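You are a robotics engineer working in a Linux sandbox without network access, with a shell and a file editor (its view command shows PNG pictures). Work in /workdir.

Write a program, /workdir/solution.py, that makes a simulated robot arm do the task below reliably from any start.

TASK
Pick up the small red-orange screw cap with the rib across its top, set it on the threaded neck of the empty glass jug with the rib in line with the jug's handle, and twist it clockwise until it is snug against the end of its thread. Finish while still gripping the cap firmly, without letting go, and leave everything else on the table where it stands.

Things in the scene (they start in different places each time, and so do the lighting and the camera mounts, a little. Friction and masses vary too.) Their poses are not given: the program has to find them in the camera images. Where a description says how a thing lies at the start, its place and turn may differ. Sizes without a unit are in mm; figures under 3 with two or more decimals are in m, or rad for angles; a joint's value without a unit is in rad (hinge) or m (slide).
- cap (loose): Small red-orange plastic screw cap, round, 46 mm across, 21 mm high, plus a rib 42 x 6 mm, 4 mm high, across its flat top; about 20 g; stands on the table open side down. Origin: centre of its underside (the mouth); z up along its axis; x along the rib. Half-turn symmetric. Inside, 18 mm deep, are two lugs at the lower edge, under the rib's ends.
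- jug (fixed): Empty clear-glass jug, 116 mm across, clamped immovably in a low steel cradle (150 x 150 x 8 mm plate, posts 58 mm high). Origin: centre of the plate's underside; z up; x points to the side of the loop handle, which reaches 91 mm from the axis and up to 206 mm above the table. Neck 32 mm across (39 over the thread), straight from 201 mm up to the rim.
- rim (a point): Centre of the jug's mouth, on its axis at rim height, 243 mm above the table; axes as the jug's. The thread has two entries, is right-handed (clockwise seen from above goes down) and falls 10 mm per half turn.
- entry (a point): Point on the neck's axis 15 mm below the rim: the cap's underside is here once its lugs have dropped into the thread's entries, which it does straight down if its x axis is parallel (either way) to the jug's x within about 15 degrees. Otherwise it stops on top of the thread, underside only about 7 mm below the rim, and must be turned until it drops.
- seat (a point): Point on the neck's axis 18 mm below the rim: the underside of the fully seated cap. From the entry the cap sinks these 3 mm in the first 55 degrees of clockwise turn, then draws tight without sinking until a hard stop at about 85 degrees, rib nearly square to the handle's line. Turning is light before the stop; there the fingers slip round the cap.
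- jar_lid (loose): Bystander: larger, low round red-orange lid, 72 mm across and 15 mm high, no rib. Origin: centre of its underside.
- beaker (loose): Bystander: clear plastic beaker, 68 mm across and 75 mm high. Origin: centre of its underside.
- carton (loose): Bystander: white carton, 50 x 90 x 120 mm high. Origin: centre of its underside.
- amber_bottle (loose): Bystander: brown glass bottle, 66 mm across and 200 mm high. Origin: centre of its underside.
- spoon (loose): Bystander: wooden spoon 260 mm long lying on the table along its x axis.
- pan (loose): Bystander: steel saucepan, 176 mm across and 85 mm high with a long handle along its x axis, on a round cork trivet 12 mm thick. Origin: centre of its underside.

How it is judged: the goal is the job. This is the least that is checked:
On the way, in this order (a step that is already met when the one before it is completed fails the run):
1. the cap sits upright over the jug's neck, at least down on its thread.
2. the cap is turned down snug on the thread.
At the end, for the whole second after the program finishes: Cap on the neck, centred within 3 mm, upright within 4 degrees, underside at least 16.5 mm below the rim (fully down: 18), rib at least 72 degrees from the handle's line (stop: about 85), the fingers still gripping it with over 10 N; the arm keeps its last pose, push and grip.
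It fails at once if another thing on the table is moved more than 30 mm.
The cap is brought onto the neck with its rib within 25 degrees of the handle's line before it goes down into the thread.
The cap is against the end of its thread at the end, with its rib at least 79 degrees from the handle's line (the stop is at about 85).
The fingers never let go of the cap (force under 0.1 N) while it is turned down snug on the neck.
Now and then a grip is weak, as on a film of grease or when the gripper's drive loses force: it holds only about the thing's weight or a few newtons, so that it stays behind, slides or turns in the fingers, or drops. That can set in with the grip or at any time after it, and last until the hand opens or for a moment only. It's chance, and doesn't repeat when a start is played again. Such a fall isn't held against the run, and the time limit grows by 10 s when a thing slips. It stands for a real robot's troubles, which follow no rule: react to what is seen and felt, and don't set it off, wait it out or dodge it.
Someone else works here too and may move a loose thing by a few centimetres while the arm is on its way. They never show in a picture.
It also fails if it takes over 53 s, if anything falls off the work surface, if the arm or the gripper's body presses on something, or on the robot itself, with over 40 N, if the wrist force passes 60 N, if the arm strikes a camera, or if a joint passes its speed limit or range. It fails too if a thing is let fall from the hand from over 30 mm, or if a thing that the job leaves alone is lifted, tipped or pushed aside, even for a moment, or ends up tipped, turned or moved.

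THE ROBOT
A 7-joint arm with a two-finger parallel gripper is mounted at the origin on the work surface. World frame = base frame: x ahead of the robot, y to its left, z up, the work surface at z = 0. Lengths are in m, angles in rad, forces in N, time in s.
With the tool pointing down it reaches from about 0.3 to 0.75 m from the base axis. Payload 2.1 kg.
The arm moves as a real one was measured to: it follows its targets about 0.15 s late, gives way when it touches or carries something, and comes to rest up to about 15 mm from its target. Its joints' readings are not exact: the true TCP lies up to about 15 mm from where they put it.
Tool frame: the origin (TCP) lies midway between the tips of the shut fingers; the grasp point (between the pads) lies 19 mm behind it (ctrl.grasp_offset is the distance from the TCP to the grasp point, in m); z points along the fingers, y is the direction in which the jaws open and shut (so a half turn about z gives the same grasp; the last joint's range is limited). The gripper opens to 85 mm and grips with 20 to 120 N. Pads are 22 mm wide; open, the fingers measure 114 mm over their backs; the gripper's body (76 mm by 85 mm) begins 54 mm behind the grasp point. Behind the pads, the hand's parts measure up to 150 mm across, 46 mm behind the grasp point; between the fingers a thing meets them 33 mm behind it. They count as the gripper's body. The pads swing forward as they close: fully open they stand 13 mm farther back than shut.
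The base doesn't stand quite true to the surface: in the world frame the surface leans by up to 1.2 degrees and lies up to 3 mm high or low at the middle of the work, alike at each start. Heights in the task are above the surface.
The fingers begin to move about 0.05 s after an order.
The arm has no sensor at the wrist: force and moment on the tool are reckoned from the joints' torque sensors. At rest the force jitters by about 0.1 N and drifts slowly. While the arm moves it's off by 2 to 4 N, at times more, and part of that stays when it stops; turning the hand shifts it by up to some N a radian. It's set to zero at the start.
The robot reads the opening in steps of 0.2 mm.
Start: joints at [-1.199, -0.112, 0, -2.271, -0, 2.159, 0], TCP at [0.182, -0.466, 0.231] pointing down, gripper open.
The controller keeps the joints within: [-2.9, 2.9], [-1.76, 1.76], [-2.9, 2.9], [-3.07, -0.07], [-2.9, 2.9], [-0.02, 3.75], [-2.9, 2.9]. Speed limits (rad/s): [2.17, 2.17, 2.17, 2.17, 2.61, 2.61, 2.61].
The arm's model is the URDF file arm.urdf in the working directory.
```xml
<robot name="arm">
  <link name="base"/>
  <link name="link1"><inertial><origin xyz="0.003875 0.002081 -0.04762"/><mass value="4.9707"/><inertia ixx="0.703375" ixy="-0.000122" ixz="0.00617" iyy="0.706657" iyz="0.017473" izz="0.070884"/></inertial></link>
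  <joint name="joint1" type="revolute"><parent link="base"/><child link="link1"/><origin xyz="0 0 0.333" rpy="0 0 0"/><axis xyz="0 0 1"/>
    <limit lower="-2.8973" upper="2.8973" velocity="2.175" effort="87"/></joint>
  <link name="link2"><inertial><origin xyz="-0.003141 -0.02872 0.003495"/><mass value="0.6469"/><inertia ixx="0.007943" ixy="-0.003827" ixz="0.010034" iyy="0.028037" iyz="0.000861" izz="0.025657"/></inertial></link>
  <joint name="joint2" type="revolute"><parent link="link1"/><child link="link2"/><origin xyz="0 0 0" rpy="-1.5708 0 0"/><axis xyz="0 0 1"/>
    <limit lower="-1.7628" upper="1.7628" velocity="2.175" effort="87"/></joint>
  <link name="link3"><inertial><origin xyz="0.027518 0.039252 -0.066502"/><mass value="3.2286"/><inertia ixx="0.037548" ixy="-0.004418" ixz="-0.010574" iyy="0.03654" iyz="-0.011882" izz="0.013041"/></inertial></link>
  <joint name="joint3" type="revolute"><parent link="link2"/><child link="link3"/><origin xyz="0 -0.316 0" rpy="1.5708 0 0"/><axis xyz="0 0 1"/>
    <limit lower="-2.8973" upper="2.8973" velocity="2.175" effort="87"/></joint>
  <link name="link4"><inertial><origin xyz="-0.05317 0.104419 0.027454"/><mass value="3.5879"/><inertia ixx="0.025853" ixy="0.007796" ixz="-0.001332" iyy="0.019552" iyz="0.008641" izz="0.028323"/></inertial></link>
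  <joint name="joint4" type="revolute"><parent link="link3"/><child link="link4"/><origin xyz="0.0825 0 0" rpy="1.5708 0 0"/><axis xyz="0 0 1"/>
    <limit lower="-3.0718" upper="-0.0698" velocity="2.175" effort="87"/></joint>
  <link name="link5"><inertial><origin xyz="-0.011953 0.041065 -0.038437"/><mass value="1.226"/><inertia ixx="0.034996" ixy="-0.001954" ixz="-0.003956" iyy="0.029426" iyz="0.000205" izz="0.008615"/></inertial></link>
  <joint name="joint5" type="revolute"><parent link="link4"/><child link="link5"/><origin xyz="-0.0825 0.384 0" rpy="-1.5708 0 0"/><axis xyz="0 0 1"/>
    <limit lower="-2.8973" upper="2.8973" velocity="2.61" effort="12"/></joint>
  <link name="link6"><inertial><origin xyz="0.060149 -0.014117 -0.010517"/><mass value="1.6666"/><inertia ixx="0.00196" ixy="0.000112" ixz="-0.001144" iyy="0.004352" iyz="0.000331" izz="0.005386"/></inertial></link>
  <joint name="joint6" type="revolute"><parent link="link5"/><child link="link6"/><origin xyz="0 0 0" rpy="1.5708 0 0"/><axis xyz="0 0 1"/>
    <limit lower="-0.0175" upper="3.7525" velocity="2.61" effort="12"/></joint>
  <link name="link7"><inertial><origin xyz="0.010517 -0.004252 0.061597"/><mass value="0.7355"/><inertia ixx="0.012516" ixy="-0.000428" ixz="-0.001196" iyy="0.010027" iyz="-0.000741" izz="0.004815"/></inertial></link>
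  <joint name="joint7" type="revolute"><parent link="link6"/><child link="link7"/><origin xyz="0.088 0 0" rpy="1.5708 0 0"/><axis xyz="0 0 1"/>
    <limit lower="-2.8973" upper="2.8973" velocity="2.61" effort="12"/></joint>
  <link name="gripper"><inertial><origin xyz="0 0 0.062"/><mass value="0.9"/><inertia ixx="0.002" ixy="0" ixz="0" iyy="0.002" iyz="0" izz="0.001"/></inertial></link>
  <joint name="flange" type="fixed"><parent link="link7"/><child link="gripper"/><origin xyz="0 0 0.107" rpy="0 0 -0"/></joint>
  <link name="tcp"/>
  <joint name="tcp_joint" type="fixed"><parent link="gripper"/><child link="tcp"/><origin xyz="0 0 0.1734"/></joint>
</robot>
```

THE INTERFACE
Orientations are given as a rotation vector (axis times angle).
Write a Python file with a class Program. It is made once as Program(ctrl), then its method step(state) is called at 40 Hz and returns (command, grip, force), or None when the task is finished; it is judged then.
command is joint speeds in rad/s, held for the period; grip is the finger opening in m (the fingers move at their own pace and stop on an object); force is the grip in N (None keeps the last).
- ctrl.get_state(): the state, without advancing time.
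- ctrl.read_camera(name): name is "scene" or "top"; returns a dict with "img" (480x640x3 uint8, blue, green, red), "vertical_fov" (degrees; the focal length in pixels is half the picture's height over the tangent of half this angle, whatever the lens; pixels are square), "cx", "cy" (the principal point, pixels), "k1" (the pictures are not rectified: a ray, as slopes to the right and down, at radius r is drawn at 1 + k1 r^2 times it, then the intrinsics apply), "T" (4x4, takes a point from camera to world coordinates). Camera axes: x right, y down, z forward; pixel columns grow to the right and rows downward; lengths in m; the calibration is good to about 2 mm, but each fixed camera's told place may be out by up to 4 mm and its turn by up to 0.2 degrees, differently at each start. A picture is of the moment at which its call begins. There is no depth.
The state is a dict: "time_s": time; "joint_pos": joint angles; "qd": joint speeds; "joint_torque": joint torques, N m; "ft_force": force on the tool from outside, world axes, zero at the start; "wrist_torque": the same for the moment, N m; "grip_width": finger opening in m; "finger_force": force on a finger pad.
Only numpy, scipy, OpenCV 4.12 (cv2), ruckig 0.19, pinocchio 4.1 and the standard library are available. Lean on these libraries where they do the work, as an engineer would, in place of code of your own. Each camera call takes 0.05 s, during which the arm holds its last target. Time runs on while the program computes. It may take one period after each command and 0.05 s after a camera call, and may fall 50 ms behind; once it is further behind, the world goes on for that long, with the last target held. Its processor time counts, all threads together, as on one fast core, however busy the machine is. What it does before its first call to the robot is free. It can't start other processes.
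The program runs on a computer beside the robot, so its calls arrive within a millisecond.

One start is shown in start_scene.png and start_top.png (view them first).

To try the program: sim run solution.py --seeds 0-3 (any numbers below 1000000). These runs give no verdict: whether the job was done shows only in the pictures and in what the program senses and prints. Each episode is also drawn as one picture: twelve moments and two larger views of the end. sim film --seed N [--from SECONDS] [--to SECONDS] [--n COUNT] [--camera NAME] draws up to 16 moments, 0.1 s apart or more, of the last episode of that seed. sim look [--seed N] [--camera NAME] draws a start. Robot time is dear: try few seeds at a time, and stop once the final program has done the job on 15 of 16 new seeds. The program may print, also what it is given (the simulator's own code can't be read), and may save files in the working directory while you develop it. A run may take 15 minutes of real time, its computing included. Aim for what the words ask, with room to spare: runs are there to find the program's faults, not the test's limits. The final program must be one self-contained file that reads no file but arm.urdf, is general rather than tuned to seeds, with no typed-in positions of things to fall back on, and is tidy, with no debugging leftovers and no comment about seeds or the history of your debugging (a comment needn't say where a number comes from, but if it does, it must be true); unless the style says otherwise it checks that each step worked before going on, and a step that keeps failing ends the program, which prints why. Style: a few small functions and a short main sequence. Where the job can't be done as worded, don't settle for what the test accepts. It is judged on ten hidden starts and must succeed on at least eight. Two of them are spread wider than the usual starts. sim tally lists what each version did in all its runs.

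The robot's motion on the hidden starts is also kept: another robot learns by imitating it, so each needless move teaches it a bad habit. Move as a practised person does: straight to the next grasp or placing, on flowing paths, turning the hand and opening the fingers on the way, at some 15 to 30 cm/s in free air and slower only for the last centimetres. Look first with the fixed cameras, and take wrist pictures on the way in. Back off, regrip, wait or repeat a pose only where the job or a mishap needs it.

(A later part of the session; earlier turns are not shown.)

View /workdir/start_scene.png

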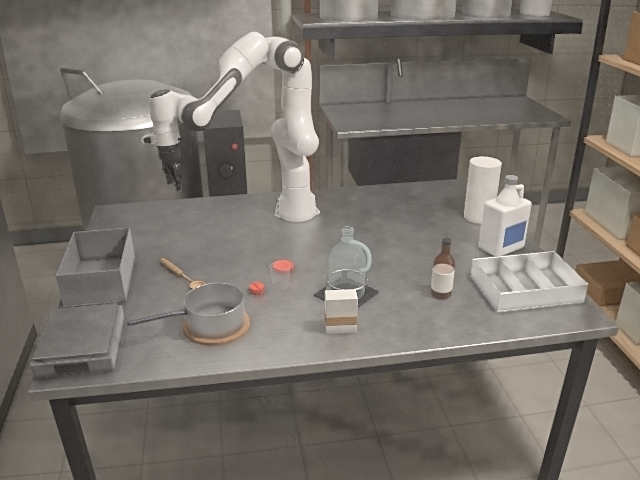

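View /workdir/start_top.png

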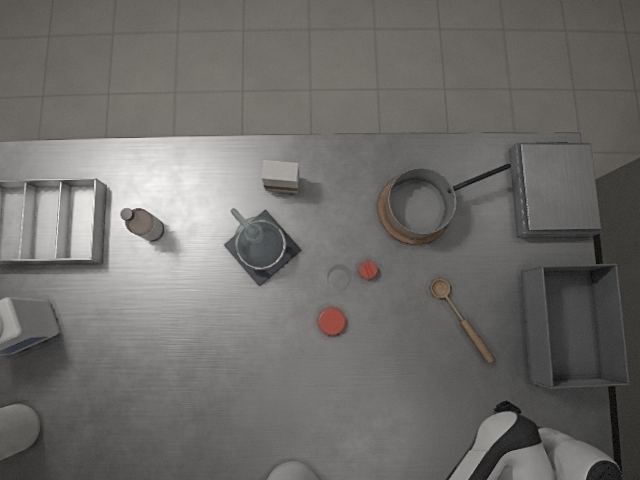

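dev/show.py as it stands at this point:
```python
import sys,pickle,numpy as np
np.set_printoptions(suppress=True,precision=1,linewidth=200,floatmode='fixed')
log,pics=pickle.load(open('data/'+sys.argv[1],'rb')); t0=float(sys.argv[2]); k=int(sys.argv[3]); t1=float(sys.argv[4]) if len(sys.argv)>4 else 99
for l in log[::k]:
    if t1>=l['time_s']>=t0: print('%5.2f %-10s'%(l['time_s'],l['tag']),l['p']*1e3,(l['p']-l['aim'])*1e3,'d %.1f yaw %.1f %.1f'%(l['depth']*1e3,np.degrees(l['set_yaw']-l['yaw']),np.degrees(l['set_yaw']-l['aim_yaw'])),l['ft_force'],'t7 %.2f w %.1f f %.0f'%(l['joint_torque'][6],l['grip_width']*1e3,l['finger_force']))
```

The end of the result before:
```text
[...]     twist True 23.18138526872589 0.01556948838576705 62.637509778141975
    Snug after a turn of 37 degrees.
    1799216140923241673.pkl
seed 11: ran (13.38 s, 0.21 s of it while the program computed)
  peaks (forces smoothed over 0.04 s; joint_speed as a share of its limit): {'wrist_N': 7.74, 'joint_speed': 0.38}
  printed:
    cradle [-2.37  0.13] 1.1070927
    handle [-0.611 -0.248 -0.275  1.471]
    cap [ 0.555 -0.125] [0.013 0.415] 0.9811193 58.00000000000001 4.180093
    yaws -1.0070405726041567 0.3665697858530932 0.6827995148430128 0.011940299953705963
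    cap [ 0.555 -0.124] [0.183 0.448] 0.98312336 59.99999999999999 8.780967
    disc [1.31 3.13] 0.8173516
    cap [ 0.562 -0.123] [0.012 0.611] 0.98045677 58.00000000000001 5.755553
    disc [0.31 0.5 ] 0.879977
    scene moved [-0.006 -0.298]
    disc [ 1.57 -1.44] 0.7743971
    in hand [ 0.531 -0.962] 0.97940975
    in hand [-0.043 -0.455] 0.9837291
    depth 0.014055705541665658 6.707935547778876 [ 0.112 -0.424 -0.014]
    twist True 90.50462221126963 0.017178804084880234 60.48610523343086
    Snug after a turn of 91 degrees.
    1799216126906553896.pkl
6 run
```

```bash
cd /workdir; python3 dev/show.py r_1799216104019638025.pkl 8.6 2 14; echo; python3 dev/show.py r_1799216140923241673.pkl 8.9 3 15
```

```text
 8.63 screw_down.twist [574.8 214.2 228.7] [0.3 0.6 6.9] d 14.1 yaw 2.0 6.1 [-2.0 -2.5  6.7] t7 1.15 w 43.7 f 61
 8.68 screw_down.twist [574.8 214.2 228.6] [0.2 0.6 7.0] d 14.2 yaw 3.9 8.7 [-1.4 -3.0  6.5] t7 1.08 w 43.7 f 61
 8.73 screw_down.twist [574.7 214.2 228.5] [0.2 0.6 7.1] d 14.3 yaw 6.2 11.5 [-1.8 -2.4  6.4] t7 1.01 w 43.7 f 61
 8.78 screw_down.twist [574.7 214.2 228.3] [0.2 0.6 7.1] d 14.5 yaw 8.8 14.3 [-2.4 -2.9  6.6] t7 1.10 w 43.7 f 61
 8.83 screw_down.twist [574.7 214.2 228.2] [0.2 0.6 7.2] d 14.6 yaw 11.6 17.2 [-1.4 -2.7  7.1] t7 0.87 w 43.7 f 61
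 8.88 screw_down.twist [574.7 214.2 228.0] [0.2 0.6 7.2] d 14.8 yaw 14.5 20.1 [-1.2 -2.4  6.2] t7 0.80 w 43.7 f 61
 8.93 screw_down.twist [574.7 214.2 227.8] [0.3 0.7 7.3] d 15.0 yaw 17.3 22.9 [-1.6 -2.2  6.2] t7 0.88 w 43.7 f 61
 8.98 screw_down.twist [574.7 214.2 227.7] [0.3 0.7 7.3] d 15.1 yaw 20.1 25.8 [-1.2 -2.3  6.8] t7 0.72 w 43.7 f 61
 9.03 screw_down.twist [574.6 214.2 227.5] [0.2 0.7 7.4] d 15.3 yaw 23.0 28.6 [-1.8 -1.2  6.4] t7 0.73 w 43.7 f 61
 9.08 screw_down.twist [574.6 214.2 227.4] [0.2 0.7 7.4] d 15.4 yaw 25.8 31.5 [-0.1 -1.0  6.7] t7 0.43 w 43.7 f 61
 9.13 screw_down.twist [574.6 214.1 227.2] [0.2 0.7 7.4] d 15.6 yaw 28.7 34.4 [-0.6 -0.4  7.1] t7 0.53 w 43.7 f 61
 9.18 screw_down.twist [574.6 214.1 227.1] [0.2 0.7 7.2] d 15.7 yaw 31.5 37.2 [-0.2 -1.6  7.3] t7 0.48 w 43.7 f 61
 9.23 screw_down.twist [574.6 214.2 226.9] [0.2 0.7 7.1] d 15.9 yaw 34.4 40.1 [-0.4 -1.7  6.2] t7 0.58 w 43.7 f 61
 9.28 screw_down.twist [574.5 214.1 226.8] [0.1 0.7 7.0] d 16.0 yaw 37.3 43.0 [-0.4 -1.1  5.5] t7 0.55 w 43.4 f 61
 9.33 screw_down.twist [574.3 214.0 226.5] [-0.0  0.7  6.7] d 16.3 yaw 40.1 45.8 [ 0.1 -1.5  6.2] t7 0.46 w 43.4 f 62
 9.38 screw_down.twist [573.9 213.9 226.0] [-0.4  0.5  6.1] d 16.8 yaw 43.0 48.7 [-0.4 -0.8  4.1] t7 0.52 w 44.4 f 25
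 9.43 screw_down.twist [573.6 213.8 225.3] [-0.7  0.4  5.4] d 17.5 yaw 45.9 51.5 [1.1 0.5 2.9] t7 0.49 w 44.6 f 21
 9.48 screw_down.twist [573.5 213.8 224.9] [-0.7  0.5  5.1] d 17.9 yaw 48.7 54.1 [1.3 0.1 3.4] t7 0.42 w 44.6 f 20
 9.53 screw_down.twist [573.5 213.8 224.6] [-0.7  0.5  4.8] d 18.2 yaw 51.5 56.3 [ 1.6 -0.1  3.4] t7 0.27 w 44.6 f 20
 9.58 screw_down.twist [573.5 213.8 224.5] [-0.7  0.5  4.7] d 18.3 yaw 54.0 58.0 [0.9 0.9 3.0] t7 0.36 w 44.6 f 20
 9.63 screw_down.twist [573.5 213.8 224.4] [-0.7  0.5  4.6] d 18.4 yaw 56.2 59.1 [2.2 1.0 3.6] t7 0.09 w 44.6 f 20
 9.68 screw_down.twist [573.4 213.7 224.3] [-0.7  0.6  4.5] d 18.5 yaw 57.8 59.7 [2.0 0.6 2.7] t7 0.12 w 44.6 f 20
 9.73 screw_down [573.4 213.7 224.2] [-0.7  0.6  4.4] d 18.6 yaw 58.8 59.7 [2.2 0.9 3.0] t7 0.14 w 44.6 f 20
 9.78 screw_down [573.4 213.7 224.2] [-0.7  0.5  4.1] d 18.6 yaw 59.2 59.1 [2.6 0.9 2.7] t7 0.13 w 44.6 f 20
 9.83 screw_down [573.4 213.7 224.2] [-0.7  0.5  3.7] d 18.6 yaw 59.3 58.0 [2.5 1.0 2.8] t7 -0.62 w 44.6 f 20
 9.88 screw_down [573.4 213.7 224.2] [-0.8  0.4  3.1] d 18.6 yaw 58.9 56.3 [2.4 0.5 2.7] t7 -0.92 w 44.6 f 20
 9.93 screw_down [573.4 213.7 224.2] [-0.8  0.4  2.6] d 18.6 yaw 57.8 54.1 [ 2.6 -0.1  2.8] t7 -0.97 w 44.6 f 20
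 9.98 screw_down [573.4 213.7 224.2] [-0.8  0.4  2.1] d 18.6 yaw 56.0 51.5 [2.7 0.1 2.4] t7 -0.90 w 44.6 f 20
10.03 screw_down [573.5 213.8 224.3] [-0.8  0.4  1.7] d 18.5 yaw 53.6 48.7 [ 1.7 -0.1  2.5] t7 -0.70 w 44.6 f 20
10.08 screw_down [573.6 213.8 224.4] [-0.7  0.4  1.3] d 18.4 yaw 51.0 45.8 [ 0.9 -0.6  2.2] t7 -0.60 w 44.6 f 20
10.13 screw_down [573.7 213.8 224.5] [-0.6  0.4  0.9] d 18.3 yaw 48.2 43.0 [ 0.7 -0.1  2.3] t7 -0.55 w 44.6 f 20
10.18 screw_down [573.8 213.8 224.6] [-0.6  0.3  0.5] d 18.2 yaw 45.3 40.1 [-0.3 -1.0  2.9] t7 -0.39 w 44.6 f 20
10.23 screw_down [573.9 213.9 224.7] [-0.5  0.3  0.1] d 18.1 yaw 42.5 37.2 [ 0.6 -0.8  2.2] t7 -0.60 w 44.6 f 20
10.28 screw_down [574.0 213.9 224.8] [-0.4  0.3 -0.2] d 18.0 yaw 39.6 34.4 [-0.0 -1.8  1.6] t7 -0.45 w 44.6 f 20
10.33 screw_down [574.1 214.0 225.0] [-0.3  0.4 -0.5] d 17.8 yaw 36.8 31.5 [-0.2 -1.4  2.0] t7 -0.43 w 44.6 f 20
10.38 screw_down [574.2 214.0 225.2] [-0.2  0.4 -0.6] d 17.6 yaw 33.9 28.6 [-0.5 -1.6  1.4] t7 -0.34 w 44.6 f 20
10.43 screw_down [574.4 214.1 225.3] [-0.1  0.4 -0.5] d 17.5 yaw 31.1 25.8 [-1.9 -0.4  0.6] t7 -0.09 w 44.6 f 20
10.48 screw_down [574.5 214.1 225.4] [-0.1  0.4 -0.4] d 17.4 yaw 28.2 22.9 [-0.8 -0.6  1.3] t7 -0.34 w 44.6 f 20
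10.53 screw_down [574.5 214.1 225.5] [-0.1  0.3 -0.3] d 17.3 yaw 25.4 20.1 [-0.8 -1.1  1.7] t7 -0.28 w 44.6 f 20
10.58 screw_down [574.5 214.2 225.5] [-0.1  0.3 -0.3] d 17.2 yaw 22.5 17.2 [-0.6 -2.6  1.6] t7 -0.20 w 44.6 f 20
10.63 screw_down [574.6 214.2 225.7] [-0.0  0.3 -0.1] d 17.1 yaw 19.6 14.3 [-1.6 -2.2  2.2] t7 -0.10 w 44.6 f 20
10.68 screw_down [574.6 214.2 225.7] [-0.0  0.3 -0.1] d 17.1 yaw 16.8 11.5 [-1.7 -2.0  2.0] t7 -0.14 w 44.6 f 20
10.73 screw_down [574.7 214.2 225.7] [-0.0  0.2 -0.1] d 17.1 yaw 13.9 8.8 [-1.4 -3.0  2.9] t7 0.01 w 44.6 f 20
10.78 screw_down [574.7 214.2 225.7] [-0.1  0.2 -0.1] d 17.1 yaw 11.1 6.4 [-1.7 -2.3  3.0] t7 0.09 w 44.6 f 20
10.83 screw_down [574.7 214.2 225.8] [-0.1  0.2 -0.0] d 17.0 yaw 8.4 4.4 [-1.6 -1.5  3.0] t7 0.05 w 44.6 f 20
10.88 screw_down [574.7 214.2 225.8] [-0.0  0.1 -0.0] d 17.0 yaw 6.1 3.0 [-1.4 -3.2  2.3] t7 0.21 w 44.6 f 20
10.93 screw_down [574.8 214.2 225.9] [-0.0  0.1  0.1] d 16.9 yaw 4.2 2.1 [-1.6 -2.8  2.2] t7 0.23 w 44.6 f 20
10.98 screw_down [574.9 214.3 225.9] [0.0 0.1 0.1] d 16.8 yaw 2.9 1.7 [-1.5 -2.4  2.1] t7 0.20 w 44.6 f 20
11.03 screw_down [574.9 214.3 225.9] [-0.0  0.1  0.1] d 16.9 yaw 2.1 1.5 [-1.5 -2.9  1.8] t7 0.16 w 44.6 f 20
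11.08 screw_down [574.9 214.3 226.0] [-0.0  0.1  0.2] d 16.8 yaw 1.8 1.5 [-1.1 -2.9  1.8] t7 0.08 w 44.6 f 20
11.13 screw_down.regrip.release [574.9 214.3 225.9] [-0.0  0.1  0.1] d 16.9 yaw 1.7 1.5 [-1.2 -2.9  1.4] t7 0.02 w 44.6 f 20
11.18 screw_down.regrip.release [574.9 214.3 226.0] [-0.0  0.1  0.2] d 16.8 yaw 1.7 1.5 [-0.8 -2.8 -0.7] t7 0.11 w 46.9 f 0
11.23 screw_down.regrip.release [574.9 214.3 225.9] [-0.0  0.1  0.1] d 16.8 yaw 1.7 1.5 [-0.7 -3.0 -0.1] t7 0.20 w 54.1 f 0
11.28 screw_down.regrip.release [574.9 214.3 225.9] [-0.0  0.1  0.1] d 16.9 yaw 1.7 1.5 [-0.8 -2.9 -0.7] t7 0.31 w 61.4 f 0
11.33 screw_down.regrip [574.9 214.3 225.9] [-0.0  0.1  0.1] d 16.4 yaw 1.7 1.5 [-0.5 -2.9 -0.2] t7 0.28 w 68.4 f 0
11.43 screw_down.regrip [574.9 214.3 225.9] [ 0.2  0.1 -0.1] d 16.4 yaw 1.7 1.4 [-0.8 -2.8 -0.6] t7 0.25 w 70.0 f 0
11.48 screw_down.regrip [574.9 214.3 225.9] [ 0.4  0.1 -0.8] d 16.4 yaw 1.7 1.1 [-0.7 -2.7 -0.4] t7 0.11 w 70.0 f 0
11.53 screw_down.regrip [574.9 214.3 225.9] [ 0.6  0.1 -1.4] d 16.5 yaw 1.6 0.7 [-0.6 -2.5 -0.6] t7 -0.18 w 70.0 f 0
11.58 screw_down.regrip [574.9 214.3 225.9] [ 0.9  0.1 -1.5] d 16.5 yaw 1.3 0.3 [-0.6 -2.4 -0.6] t7 -0.17 w 70.0 f 0
11.63 screw_down.regrip [574.9 214.3 226.0] [ 1.2  0.1 -1.4] d 16.4 yaw 0.7 0.1 [-0.8 -1.9  0.1] t7 -0.04 w 70.0 f 0
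11.68 screw_down.regrip [574.9 214.3 226.0] [ 1.3  0.1 -1.4] d 16.4 yaw 0.2 0.0 [-0.9 -2.6  0.2] t7 0.01 w 70.0 f 0
11.73 screw_down.regrip [574.9 214.3 226.0] [ 1.3  0.1 -1.4] d 16.4 yaw -0.0 0.0 [-1.4 -2.6  0.3] t7 0.13 w 70.0 f 0
11.78 screw_down.regrip [574.9 214.3 226.0] [ 1.3  0.1 -1.3] d 16.3 yaw -0.1 0.0 [-1.9 -2.6 -0.0] t7 0.26 w 70.0 f 0
11.83 screw_down.regrip [574.9 214.3 226.1] [ 1.4  0.1 -1.2] d 16.2 yaw -0.1 -0.0 [-1.9 -2.5 -0.1] t7 0.61 w 70.0 f 0
11.88 screw_down.regrip.close_on [574.9 214.3 226.2] [ 1.4  0.1 -1.1] d 16.1 yaw -0.1 -0.0 [-1.9 -2.7 -0.2] t7 0.75 w 70.0 f 0
11.93 screw_down.regrip.close_on [575.0 214.3 226.5] [ 1.4  0.1 -0.9] d 15.9 yaw -0.1 -0.0 [-1.8 -2.6 -0.6] t7 0.71 w 70.0 f 0
11.98 screw_down.regrip.close_on [575.0 214.3 226.7] [ 1.5  0.1 -0.6] d 15.6 yaw -0.1 -0.0 [-1.7 -2.4 -0.1] t7 0.66 w 64.2 f 0
12.03 screw_down.regrip.close_on [575.0 214.3 226.8] [ 1.5  0.2 -0.5] d 15.5 yaw -0.1 -0.0 [-1.5 -2.5  0.1] t7 0.51 w 57.1 f 0
12.08 screw_down.regrip.close_on [575.0 214.3 226.8] [ 1.5  0.2 -0.5] d 15.5 yaw -0.1 -0.0 [-1.4 -2.4 -0.4] t7 0.51 w 49.4 f 0
12.13 screw_down.set_on.press.carry_until [575.3 214.4 227.5] [1.8 0.3 0.1] d 15.0 yaw -0.1 -0.0 [-0.4 -2.0  0.9] t7 0.45 w 43.4 f 61
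12.18 screw_down.set_on.press.carry_until [575.6 214.5 228.4] [1.8 0.4 1.3] d 14.1 yaw -0.1 -0.0 [-2.2 -2.8 -2.6] t7 0.52 w 43.4 f 61
12.23 screw_down.set_on.press.carry_until [575.5 214.5 228.3] [1.4 0.3 2.2] d 14.2 yaw -0.1 -0.0 [-1.5 -2.3 -1.1] t7 0.42 w 43.4 f 61
12.28 screw_down.set_on.press.carry_until [575.5 214.5 228.3] [1.1 0.3 3.5] d 14.2 yaw -0.1 -0.0 [-1.8 -2.7 -0.5] t7 0.44 w 43.4 f 61
12.33 screw_down.set_on.press.carry_until [575.4 214.5 227.7] [0.6 0.3 4.3] d 14.7 yaw -0.1 -0.0 [-2.1 -2.5 -0.0] t7 0.47 w 43.4 f 61
12.38 screw_down.set_on.press.carry_until [575.5 214.5 227.3] [0.3 0.3 4.6] d 15.2 yaw -0.1 -0.0 [-1.7 -2.0  4.0] t7 0.39 w 43.4 f 62
12.43 screw_down.set_on.press.carry_until [575.5 214.5 227.3] [0.2 0.3 4.8] d 15.2 yaw -0.1 -0.0 [-1.9 -2.1  3.8] t7 0.33 w 43.4 f 62
12.48 screw_down.twist [575.5 214.5 227.3] [0.2 0.3 4.8] d 15.4 yaw -0.1 0.0 [-1.9 -2.1  3.5] t7 0.34 w 43.4 f 62
12.58 screw_down.twist [575.5 214.5 227.3] [0.2 0.4 5.0] d 15.4 yaw -0.1 0.1 [-2.0 -2.2  3.3] t7 0.46 w 43.4 f 62
12.63 screw_down.twist [575.5 214.5 227.3] [0.2 0.4 5.2] d 15.4 yaw -0.1 0.4 [-2.0 -2.2  3.4] t7 0.53 w 43.4 f 62
12.68 screw_down.twist [575.5 214.5 227.3] [0.3 0.4 5.4] d 15.4 yaw -0.1 1.0 [-2.0 -2.3  3.3] t7 1.05 w 43.4 f 62
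12.73 screw_down.twist [575.5 214.5 227.3] [0.3 0.4 5.6] d 15.4 yaw 0.1 2.2 [-2.2 -2.1  3.3] t7 1.17 w 43.4 f 62
12.78 screw_down.twist [575.5 214.5 227.3] [0.3 0.4 5.8] d 15.4 yaw 0.7 3.9 [-2.4 -2.0  4.3] t7 1.26 w 43.4 f 62
12.83 screw_down.twist [575.5 214.5 227.3] [0.3 0.5 6.0] d 15.4 yaw 1.9 6.1 [-2.3 -2.4  4.2] t7 1.26 w 43.4 f 62
12.88 screw_down.twist [575.5 214.5 227.3] [0.3 0.5 6.2] d 15.4 yaw 3.8 8.7 [-2.4 -2.8  4.0] t7 1.07 w 43.4 f 62
12.93 screw_down.twist [575.5 214.5 227.3] [0.3 0.5 6.4] d 15.4 yaw 6.1 11.5 [-2.5 -3.2  4.9] t7 0.96 w 43.4 f 62
12.98 screw_down.twist [575.5 214.5 227.3] [0.4 0.5 6.6] d 15.4 yaw 8.7 14.3 [-3.4 -3.7  6.1] t7 0.95 w 43.4 f 62
13.03 screw_down.twist [575.5 214.5 227.3] [0.4 0.6 6.8] d 15.4 yaw 11.5 17.2 [-3.7 -4.8  5.8] t7 0.94 w 43.4 f 62
13.08 screw_down.twist [575.5 214.5 227.3] [0.4 0.6 7.0] d 15.4 yaw 14.4 20.1 [-3.8 -3.0  6.3] t7 0.82 w 43.4 f 62
13.13 screw_down.twist [575.4 214.5 227.2] [0.3 0.7 7.1] d 15.5 yaw 17.0 22.9 [-5.8 -4.5  7.4] t7 1.47 w 43.4 f 62
13.18 screw_down.twist [575.4 214.6 227.3] [0.4 0.7 7.4] d 15.4 yaw 18.9 25.8 [-4.4 -4.7  7.5] t7 2.42 w 43.4 f 61
13.23 screw_down.twist [576.2 214.0 227.3] [1.3 0.2 7.6] d 15.4 yaw 21.4 28.6 [ 0.3 -3.1  7.7] t7 1.75 w 43.4 f 63
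13.28 screw_down.twist [576.9 213.6 227.3] [ 1.9 -0.2  7.6] d 15.4 yaw 23.8 31.1 [ 2.0 -2.2  6.0] t7 1.55 w 43.4 f 64
13.33 screw_down.twist [577.3 213.2 227.3] [ 2.5 -0.5  7.6] d 15.4 yaw 26.2 33.4 [-0.4 -3.1  6.7] t7 2.37 w 43.4 f 68
13.38 screw_down.twist [577.4 213.1 227.4] [ 2.6 -0.5  7.7] d 15.3 yaw 27.7 35.1 [-2.8 -5.3  7.4] t7 3.37 w 43.4 f 69
13.43 screw_down.twist [577.3 213.2 227.4] [ 2.6 -0.4  7.7] d 15.3 yaw 28.8 36.2 [-4.4 -2.2 12.9] t7 2.81 w 43.4 f 71
13.48 screw_down.twist [577.1 213.5 227.4] [ 2.3 -0.1  7.7] d 15.3 yaw 31.1 36.8 [ 1.2 -3.6  3.2] t7 1.65 w 43.4 f 73
13.53            [577.1 213.4 227.3] [ 2.4 -0.1  7.6] d 15.4 yaw 32.4 36.9 [ 1.0 -2.5  4.3] t7 2.07 w 43.4 f 74

 8.90 set_on.wiggle.carry_until [605.9  94.8 237.4] [ 1.3 -1.4  5.1] d 6.1 yaw 5.7 6.2 [-2.3 -3.7  6.6] t7 0.52 w 43.9 f 62
 8.97 set_on.wiggle.carry_until [605.9  94.9 237.4] [ 1.8 -1.1  5.1] d 6.1 yaw 5.7 6.4 [-2.4 -3.7  6.8] t7 0.38 w 43.9 f 62
 9.05 set_on.wiggle.carry_until [605.9  94.8 237.4] [ 2.4 -1.0  5.1] d 6.1 yaw 5.8 7.0 [-2.0 -3.6  5.7] t7 0.71 w 43.9 f 62
 9.12 set_on.wiggle.carry_until [605.9  94.8 237.4] [ 3.0 -0.8  5.1] d 6.1 yaw 6.3 7.9 [-1.9 -4.0  5.8] t7 0.79 w 43.9 f 62
 9.20 set_on.wiggle.carry_until [605.8  94.8 237.4] [ 3.5 -0.6  5.1] d 6.1 yaw 7.3 8.5 [-1.3 -3.5  5.0] t7 0.69 w 43.9 f 62
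 9.28 set_on.wiggle.carry_until [605.5  94.8 237.4] [ 3.5 -0.5  5.1] d 6.1 yaw 8.0 8.6 [-0.5 -3.1  3.9] t7 0.66 w 43.9 f 62
 9.35 set_on.wiggle.carry_until [605.2  94.7 237.4] [ 3.2 -0.5  5.1] d 6.1 yaw 8.2 8.6 [-0.4 -2.9  3.5] t7 0.74 w 43.9 f 62
 9.43 set_on.wiggle.carry_until [605.2  94.7 237.4] [3.1 0.1 5.1] d 6.1 yaw 8.2 8.2 [-0.9 -3.0  3.9] t7 0.47 w 43.9 f 62
 9.50 set_on.wiggle.carry_until [605.2  94.7 237.4] [3.1 0.8 5.1] d 6.1 yaw 8.1 7.4 [-1.0 -3.2  3.8] t7 -0.26 w 43.9 f 62
 9.57 set_on.wiggle.carry_until [605.2  94.7 237.4] [3.1 1.5 5.1] d 6.1 yaw 7.5 6.4 [-0.8 -2.7  3.5] t7 -0.27 w 43.9 f 61
 9.65 set_on.wiggle.carry_until [605.0  94.6 237.2] [2.9 2.0 4.9] d 6.3 yaw 6.5 5.9 [ 0.2 -1.7  0.4] t7 -0.32 w 43.9 f 49
 9.72 set_on.wiggle.carry_until [604.1  94.2 236.0] [1.9 1.9 3.7] d 7.5 yaw 5.8 5.8 [ 0.5 -1.8  1.0] t7 -0.17 w 45.5 f 3
 9.80 set_on.wiggle.carry_until [602.8  93.5 234.3] [0.5 1.2 2.0] d 9.2 yaw 5.8 5.8 [ 0.5 -2.2  0.6] t7 -0.20 w 45.7 f 1
 9.88 set_on.press.carry_until [602.2  93.4 233.7] [-0.4  1.0  1.7] d 9.8 yaw 5.8 5.4 [-0.1 -1.5  1.1] t7 -0.10 w 45.7 f 1
 9.95 set_on.press.carry_until [602.2  93.3 233.6] [-0.4  0.8  3.2] d 9.9 yaw 5.7 4.4 [ 0.4 -1.7  1.8] t7 -0.35 w 45.7 f 1
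10.03 set_on.press.carry_until [602.3  93.3 233.4] [-0.3  0.5  5.2] d 10.1 yaw 4.7 2.9 [-0.9 -3.6  6.6] t7 -0.43 w 43.7 f 60
10.10 set_on.press.carry_until [602.3  92.9 233.1] [-0.2 -0.0  7.2] d 10.4 yaw 3.2 1.3 [-1.5 -3.1  6.3] t7 -0.36 w 43.7 f 61
10.18 set_on.press.carry_until [602.0  92.6 232.2] [-0.5 -0.6  8.2] d 11.2 yaw 1.6 0.3 [-0.1 -3.5  5.0] t7 -0.11 w 43.7 f 61
10.25 set_on.press.carry_until [601.7  92.4 228.7] [-0.7 -1.0  5.2] d 14.8 yaw 0.5 0.0 [ 1.6 -4.2  1.1] t7 -0.02 w 43.7 f 61
10.32 screw_down.twist [602.1  92.4 227.4] [-0.3 -1.0  3.9] d 15.8 yaw 0.1 0.0 [-1.6 -3.9  6.0] t7 -0.24 w 43.7 f 61
10.45 screw_down.twist [602.1  92.4 227.4] [-0.2 -1.0  4.2] d 15.8 yaw 0.1 0.2 [-1.8 -3.8  7.1] t7 -0.10 w 43.7 f 62
10.53 screw_down.twist [602.1  92.4 227.5] [-0.2 -0.9  4.5] d 15.8 yaw 0.1 1.0 [-1.8 -3.7  7.2] t7 0.55 w 43.7 f 62
10.60 screw_down.twist [602.2  92.4 227.5] [-0.1 -0.8  4.8] d 15.8 yaw 0.5 2.9 [-1.6 -3.7  7.1] t7 0.90 w 43.7 f 62
10.68 screw_down.twist [602.1  92.4 227.4] [-0.1 -0.7  5.1] d 15.8 yaw 2.1 5.8 [-1.8 -3.4  5.7] t7 0.82 w 43.7 f 61
10.75 screw_down.twist [602.1  92.4 227.4] [-0.1 -0.5  5.4] d 15.9 yaw 4.8 9.2 [-0.1 -2.3  6.2] t7 0.83 w 43.7 f 61
10.82 screw_down.twist [602.0  92.4 227.3] [-0.1 -0.4  5.5] d 16.0 yaw 8.1 12.5 [ 0.5 -2.5  5.8] t7 0.85 w 43.7 f 61
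10.90 screw_down.twist [602.3  92.6 227.1] [0.3 0.0 5.7] d 16.1 yaw 11.4 15.4 [-0.8 -1.5  5.2] t7 0.75 w 43.7 f 61
10.97 screw_down [602.2  92.7 226.7] [0.2 0.2 5.3] d 16.6 yaw 14.4 17.3 [ 0.6 -0.9  5.4] t7 0.69 w 43.7 f 61
11.05 screw_down [602.3  92.8 226.4] [0.2 0.3 4.3] d 16.8 yaw 16.5 18.0 [ 0.4 -1.4  2.5] t7 0.49 w 43.7 f 61
11.12 screw_down [602.2  92.8 226.4] [0.2 0.3 3.5] d 16.9 yaw 17.4 17.3 [ 2.1 -0.9  1.2] t7 0.51 w 43.7 f 61
11.20 screw_down [602.2  92.9 226.3] [0.2 0.4 2.7] d 16.9 yaw 17.4 15.4 [ 3.0 -0.6  0.9] t7 -0.51 w 43.7 f 61
11.28 screw_down [602.2  93.0 226.4] [0.2 0.5 2.0] d 16.9 yaw 16.0 12.5 [-0.0 -0.9  3.8] t7 -0.51 w 43.7 f 61
11.35 screw_down [602.4  93.0 226.5] [0.3 0.5 1.4] d 16.7 yaw 13.2 9.2 [-1.5 -2.4  4.3] t7 -0.28 w 43.7 f 62
11.43 screw_down [602.3  92.9 226.9] [0.2 0.5 1.0] d 16.4 yaw 9.9 5.8 [-1.1 -4.3  4.6] t7 -0.17 w 43.7 f 62
11.50 screw_down [602.2  92.7 227.2] [0.1 0.3 1.0] d 16.0 yaw 6.5 2.9 [-1.0 -4.4  4.0] t7 -0.14 w 43.7 f 62
11.57 screw_down [602.1  92.5 227.4] [0.0 0.1 1.1] d 15.9 yaw 3.5 1.0 [-0.4 -3.9  3.3] t7 -0.05 w 43.7 f 62
11.65 screw_down [602.1  92.4 227.5] [0.0 0.0 1.2] d 15.8 yaw 1.4 0.2 [-1.9 -3.7  4.9] t7 -0.21 w 43.7 f 62
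11.72 screw_down [602.2  92.4 227.5] [0.0 0.0 1.2] d 15.7 yaw 0.5 0.0 [-1.8 -4.2  4.2] t7 -0.18 w 43.7 f 62
11.80 screw_down.regrip.release [602.2  92.4 227.5] [ 0.0 -0.0  1.3] d 15.7 yaw 0.2 0.0 [-2.0 -4.0  4.1] t7 -0.21 w 43.7 f 62
11.88 screw_down.regrip.release [602.1  92.4 227.4] [-0.0 -0.0  1.1] d 15.9 yaw 0.2 0.0 [ 0.5 -1.6  0.2] t7 -0.08 w 49.7 f 0
11.95 screw_down.regrip.release [602.1  92.4 227.3] [-0.0  0.0  1.0] d 16.0 yaw 0.2 0.0 [ 0.4 -2.0  0.2] t7 0.01 w 60.5 f 0
12.07 screw_down.regrip [602.1  92.4 227.3] [0.0 0.1 0.9] d 15.8 yaw 0.2 0.0 [ 0.6 -1.3  0.2] t7 0.05 w 70.0 f 0
12.15 screw_down.regrip [602.1  92.4 227.3] [0.6 0.1 0.0] d 15.8 yaw 0.2 0.0 [ 0.7 -1.4  0.3] t7 -0.11 w 70.0 f 0
12.22 screw_down.regrip [602.1  92.4 227.2] [ 1.1  0.2 -0.8] d 15.9 yaw 0.2 0.0 [ 0.8 -2.0  0.3] t7 -0.26 w 70.0 f 0
12.30 screw_down.regrip [602.1  92.4 227.2] [ 1.1  0.2 -0.9] d 15.8 yaw 0.1 0.0 [ 0.8 -2.2 -0.0] t7 -0.20 w 70.0 f 0
12.38 screw_down.regrip [602.1  92.4 227.2] [ 1.1  0.2 -0.8] d 15.8 yaw -0.0 0.0 [ 0.9 -2.4  0.6] t7 -0.16 w 70.0 f 0
12.45 screw_down.regrip.close_on [602.1  92.4 227.2] [ 1.1  0.2 -0.9] d 15.9 yaw -0.0 0.0 [ 1.0 -2.5  0.5] t7 -0.07 w 70.0 f 0
12.53 screw_down.regrip.close_on [602.1  92.4 227.2] [ 1.1  0.2 -0.9] d 15.9 yaw -0.0 0.0 [ 0.9 -2.2  0.5] t7 0.13 w 67.7 f 0
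12.60 screw_down.regrip.close_on [602.1  92.4 227.2] [ 1.1  0.2 -0.9] d 15.8 yaw -0.0 0.0 [ 0.9 -2.1  0.5] t7 0.15 w 57.1 f 0
12.68 screw_down.regrip.close_on [602.1  92.3 227.2] [ 1.1  0.2 -0.8] d 15.8 yaw -0.0 0.0 [-0.7 -7.9 10.7] t7 0.23 w 45.7 f 16
12.75 screw_down.set_on.press.carry_until [602.7  91.9 228.6] [ 1.5 -0.4  0.8] d 14.5 yaw -0.0 0.0 [-0.2 -3.4  1.1] t7 0.10 w 44.1 f 61
12.82 screw_down.set_on.press.carry_until [602.6  91.8 228.4] [ 1.0 -0.5  2.2] d 14.6 yaw -0.0 0.0 [ 0.4 -2.8  0.5] t7 0.21 w 44.1 f 61
12.90 screw_down.set_on.press.carry_until [602.5  91.8 227.7] [ 0.5 -0.6  3.6] d 15.3 yaw -0.0 0.0 [-0.3 -3.0  8.7] t7 0.13 w 44.1 f 62
12.97 screw_down.set_on.press.carry_until [602.5  91.8 227.8] [ 0.2 -0.6  4.7] d 15.3 yaw -0.0 0.0 [-0.0 -2.7  6.3] t7 0.18 w 44.1 f 61
13.05 screw_down.twist [602.5  91.8 227.7] [ 0.1 -0.7  4.7] d 15.6 yaw -0.0 0.0 [-0.1 -3.0  6.0] t7 0.17 w 44.1 f 62
13.18 screw_down.twist [602.6  91.8 227.8] [ 0.2 -0.6  5.0] d 15.6 yaw -0.0 0.2 [-0.3 -2.9  5.7] t7 0.16 w 44.1 f 61
13.25 screw_down.twist [602.6  91.8 227.8] [ 0.2 -0.6  5.3] d 15.5 yaw -0.0 1.0 [-0.2 -2.8  5.6] t7 0.65 w 44.1 f 61
13.32 screw_down.twist [602.6  91.8 227.8] [ 0.2 -0.5  5.6] d 15.5 yaw 0.3 3.0 [ 0.1 -2.8  4.6] t7 0.84 w 44.1 f 61
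13.40 screw_down.twist [602.6  91.8 227.8] [ 0.2 -0.5  5.9] d 15.5 yaw 1.9 6.1 [ 0.4 -2.0  3.9] t7 0.83 w 44.1 f 61
13.47 screw_down.twist [602.6  91.9 227.8] [ 0.2 -0.4  6.2] d 15.5 yaw 4.8 10.1 [ 1.6 -1.9  5.1] t7 0.97 w 44.1 f 61
13.55 screw_down.twist [602.6  91.9 227.8] [ 0.2 -0.4  6.5] d 15.5 yaw 8.7 14.3 [ 0.5 -1.6  5.4] t7 0.71 w 44.1 f 61
13.62 screw_down.twist [602.6  91.8 227.8] [ 0.3 -0.3  6.8] d 15.5 yaw 12.9 18.6 [-0.9 -1.7  5.1] t7 0.69 w 44.1 f 61
13.70 screw_down.twist [602.5  91.9 227.8] [ 0.3 -0.2  7.1] d 15.5 yaw 17.1 22.9 [-1.2 -0.4  4.7] t7 0.64 w 44.1 f 61
13.78 screw_down.twist [602.4  92.6 227.7] [0.1 0.5 7.3] d 15.6 yaw 21.2 27.2 [-3.3 -3.9  8.1] t7 1.31 w 44.1 f 62
13.85 screw_down.twist [602.4  92.7 227.8] [0.1 0.7 7.4] d 15.6 yaw 24.0 31.5 [-1.9 -2.7  7.4] t7 2.83 w 44.1 f 63
13.93 screw_down.twist [602.3  93.0 227.8] [0.1 1.1 7.4] d 15.6 yaw 27.0 35.4 [-2.4 -0.0  8.9] t7 1.49 w 44.1 f 65
14.00 screw_down.twist [601.7  93.8 227.6] [-0.5  2.0  7.3] d 15.7 yaw 31.2 38.6 [-5.5 -0.8  8.7] t7 1.53 w 44.1 f 63
14.07 screw_down.twist [600.5  94.5 227.4] [-1.7  2.8  7.1] d 15.9 yaw 34.9 40.5 [-6.3  0.4  9.0] t7 1.55 w 44.1 f 60
14.15 screw_down.twist [600.0  95.0 227.4] [-2.1  3.5  7.1] d 15.9 yaw 37.0 41.2 [-4.8 -1.2  5.6] t7 2.02 w 43.9 f 60
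```

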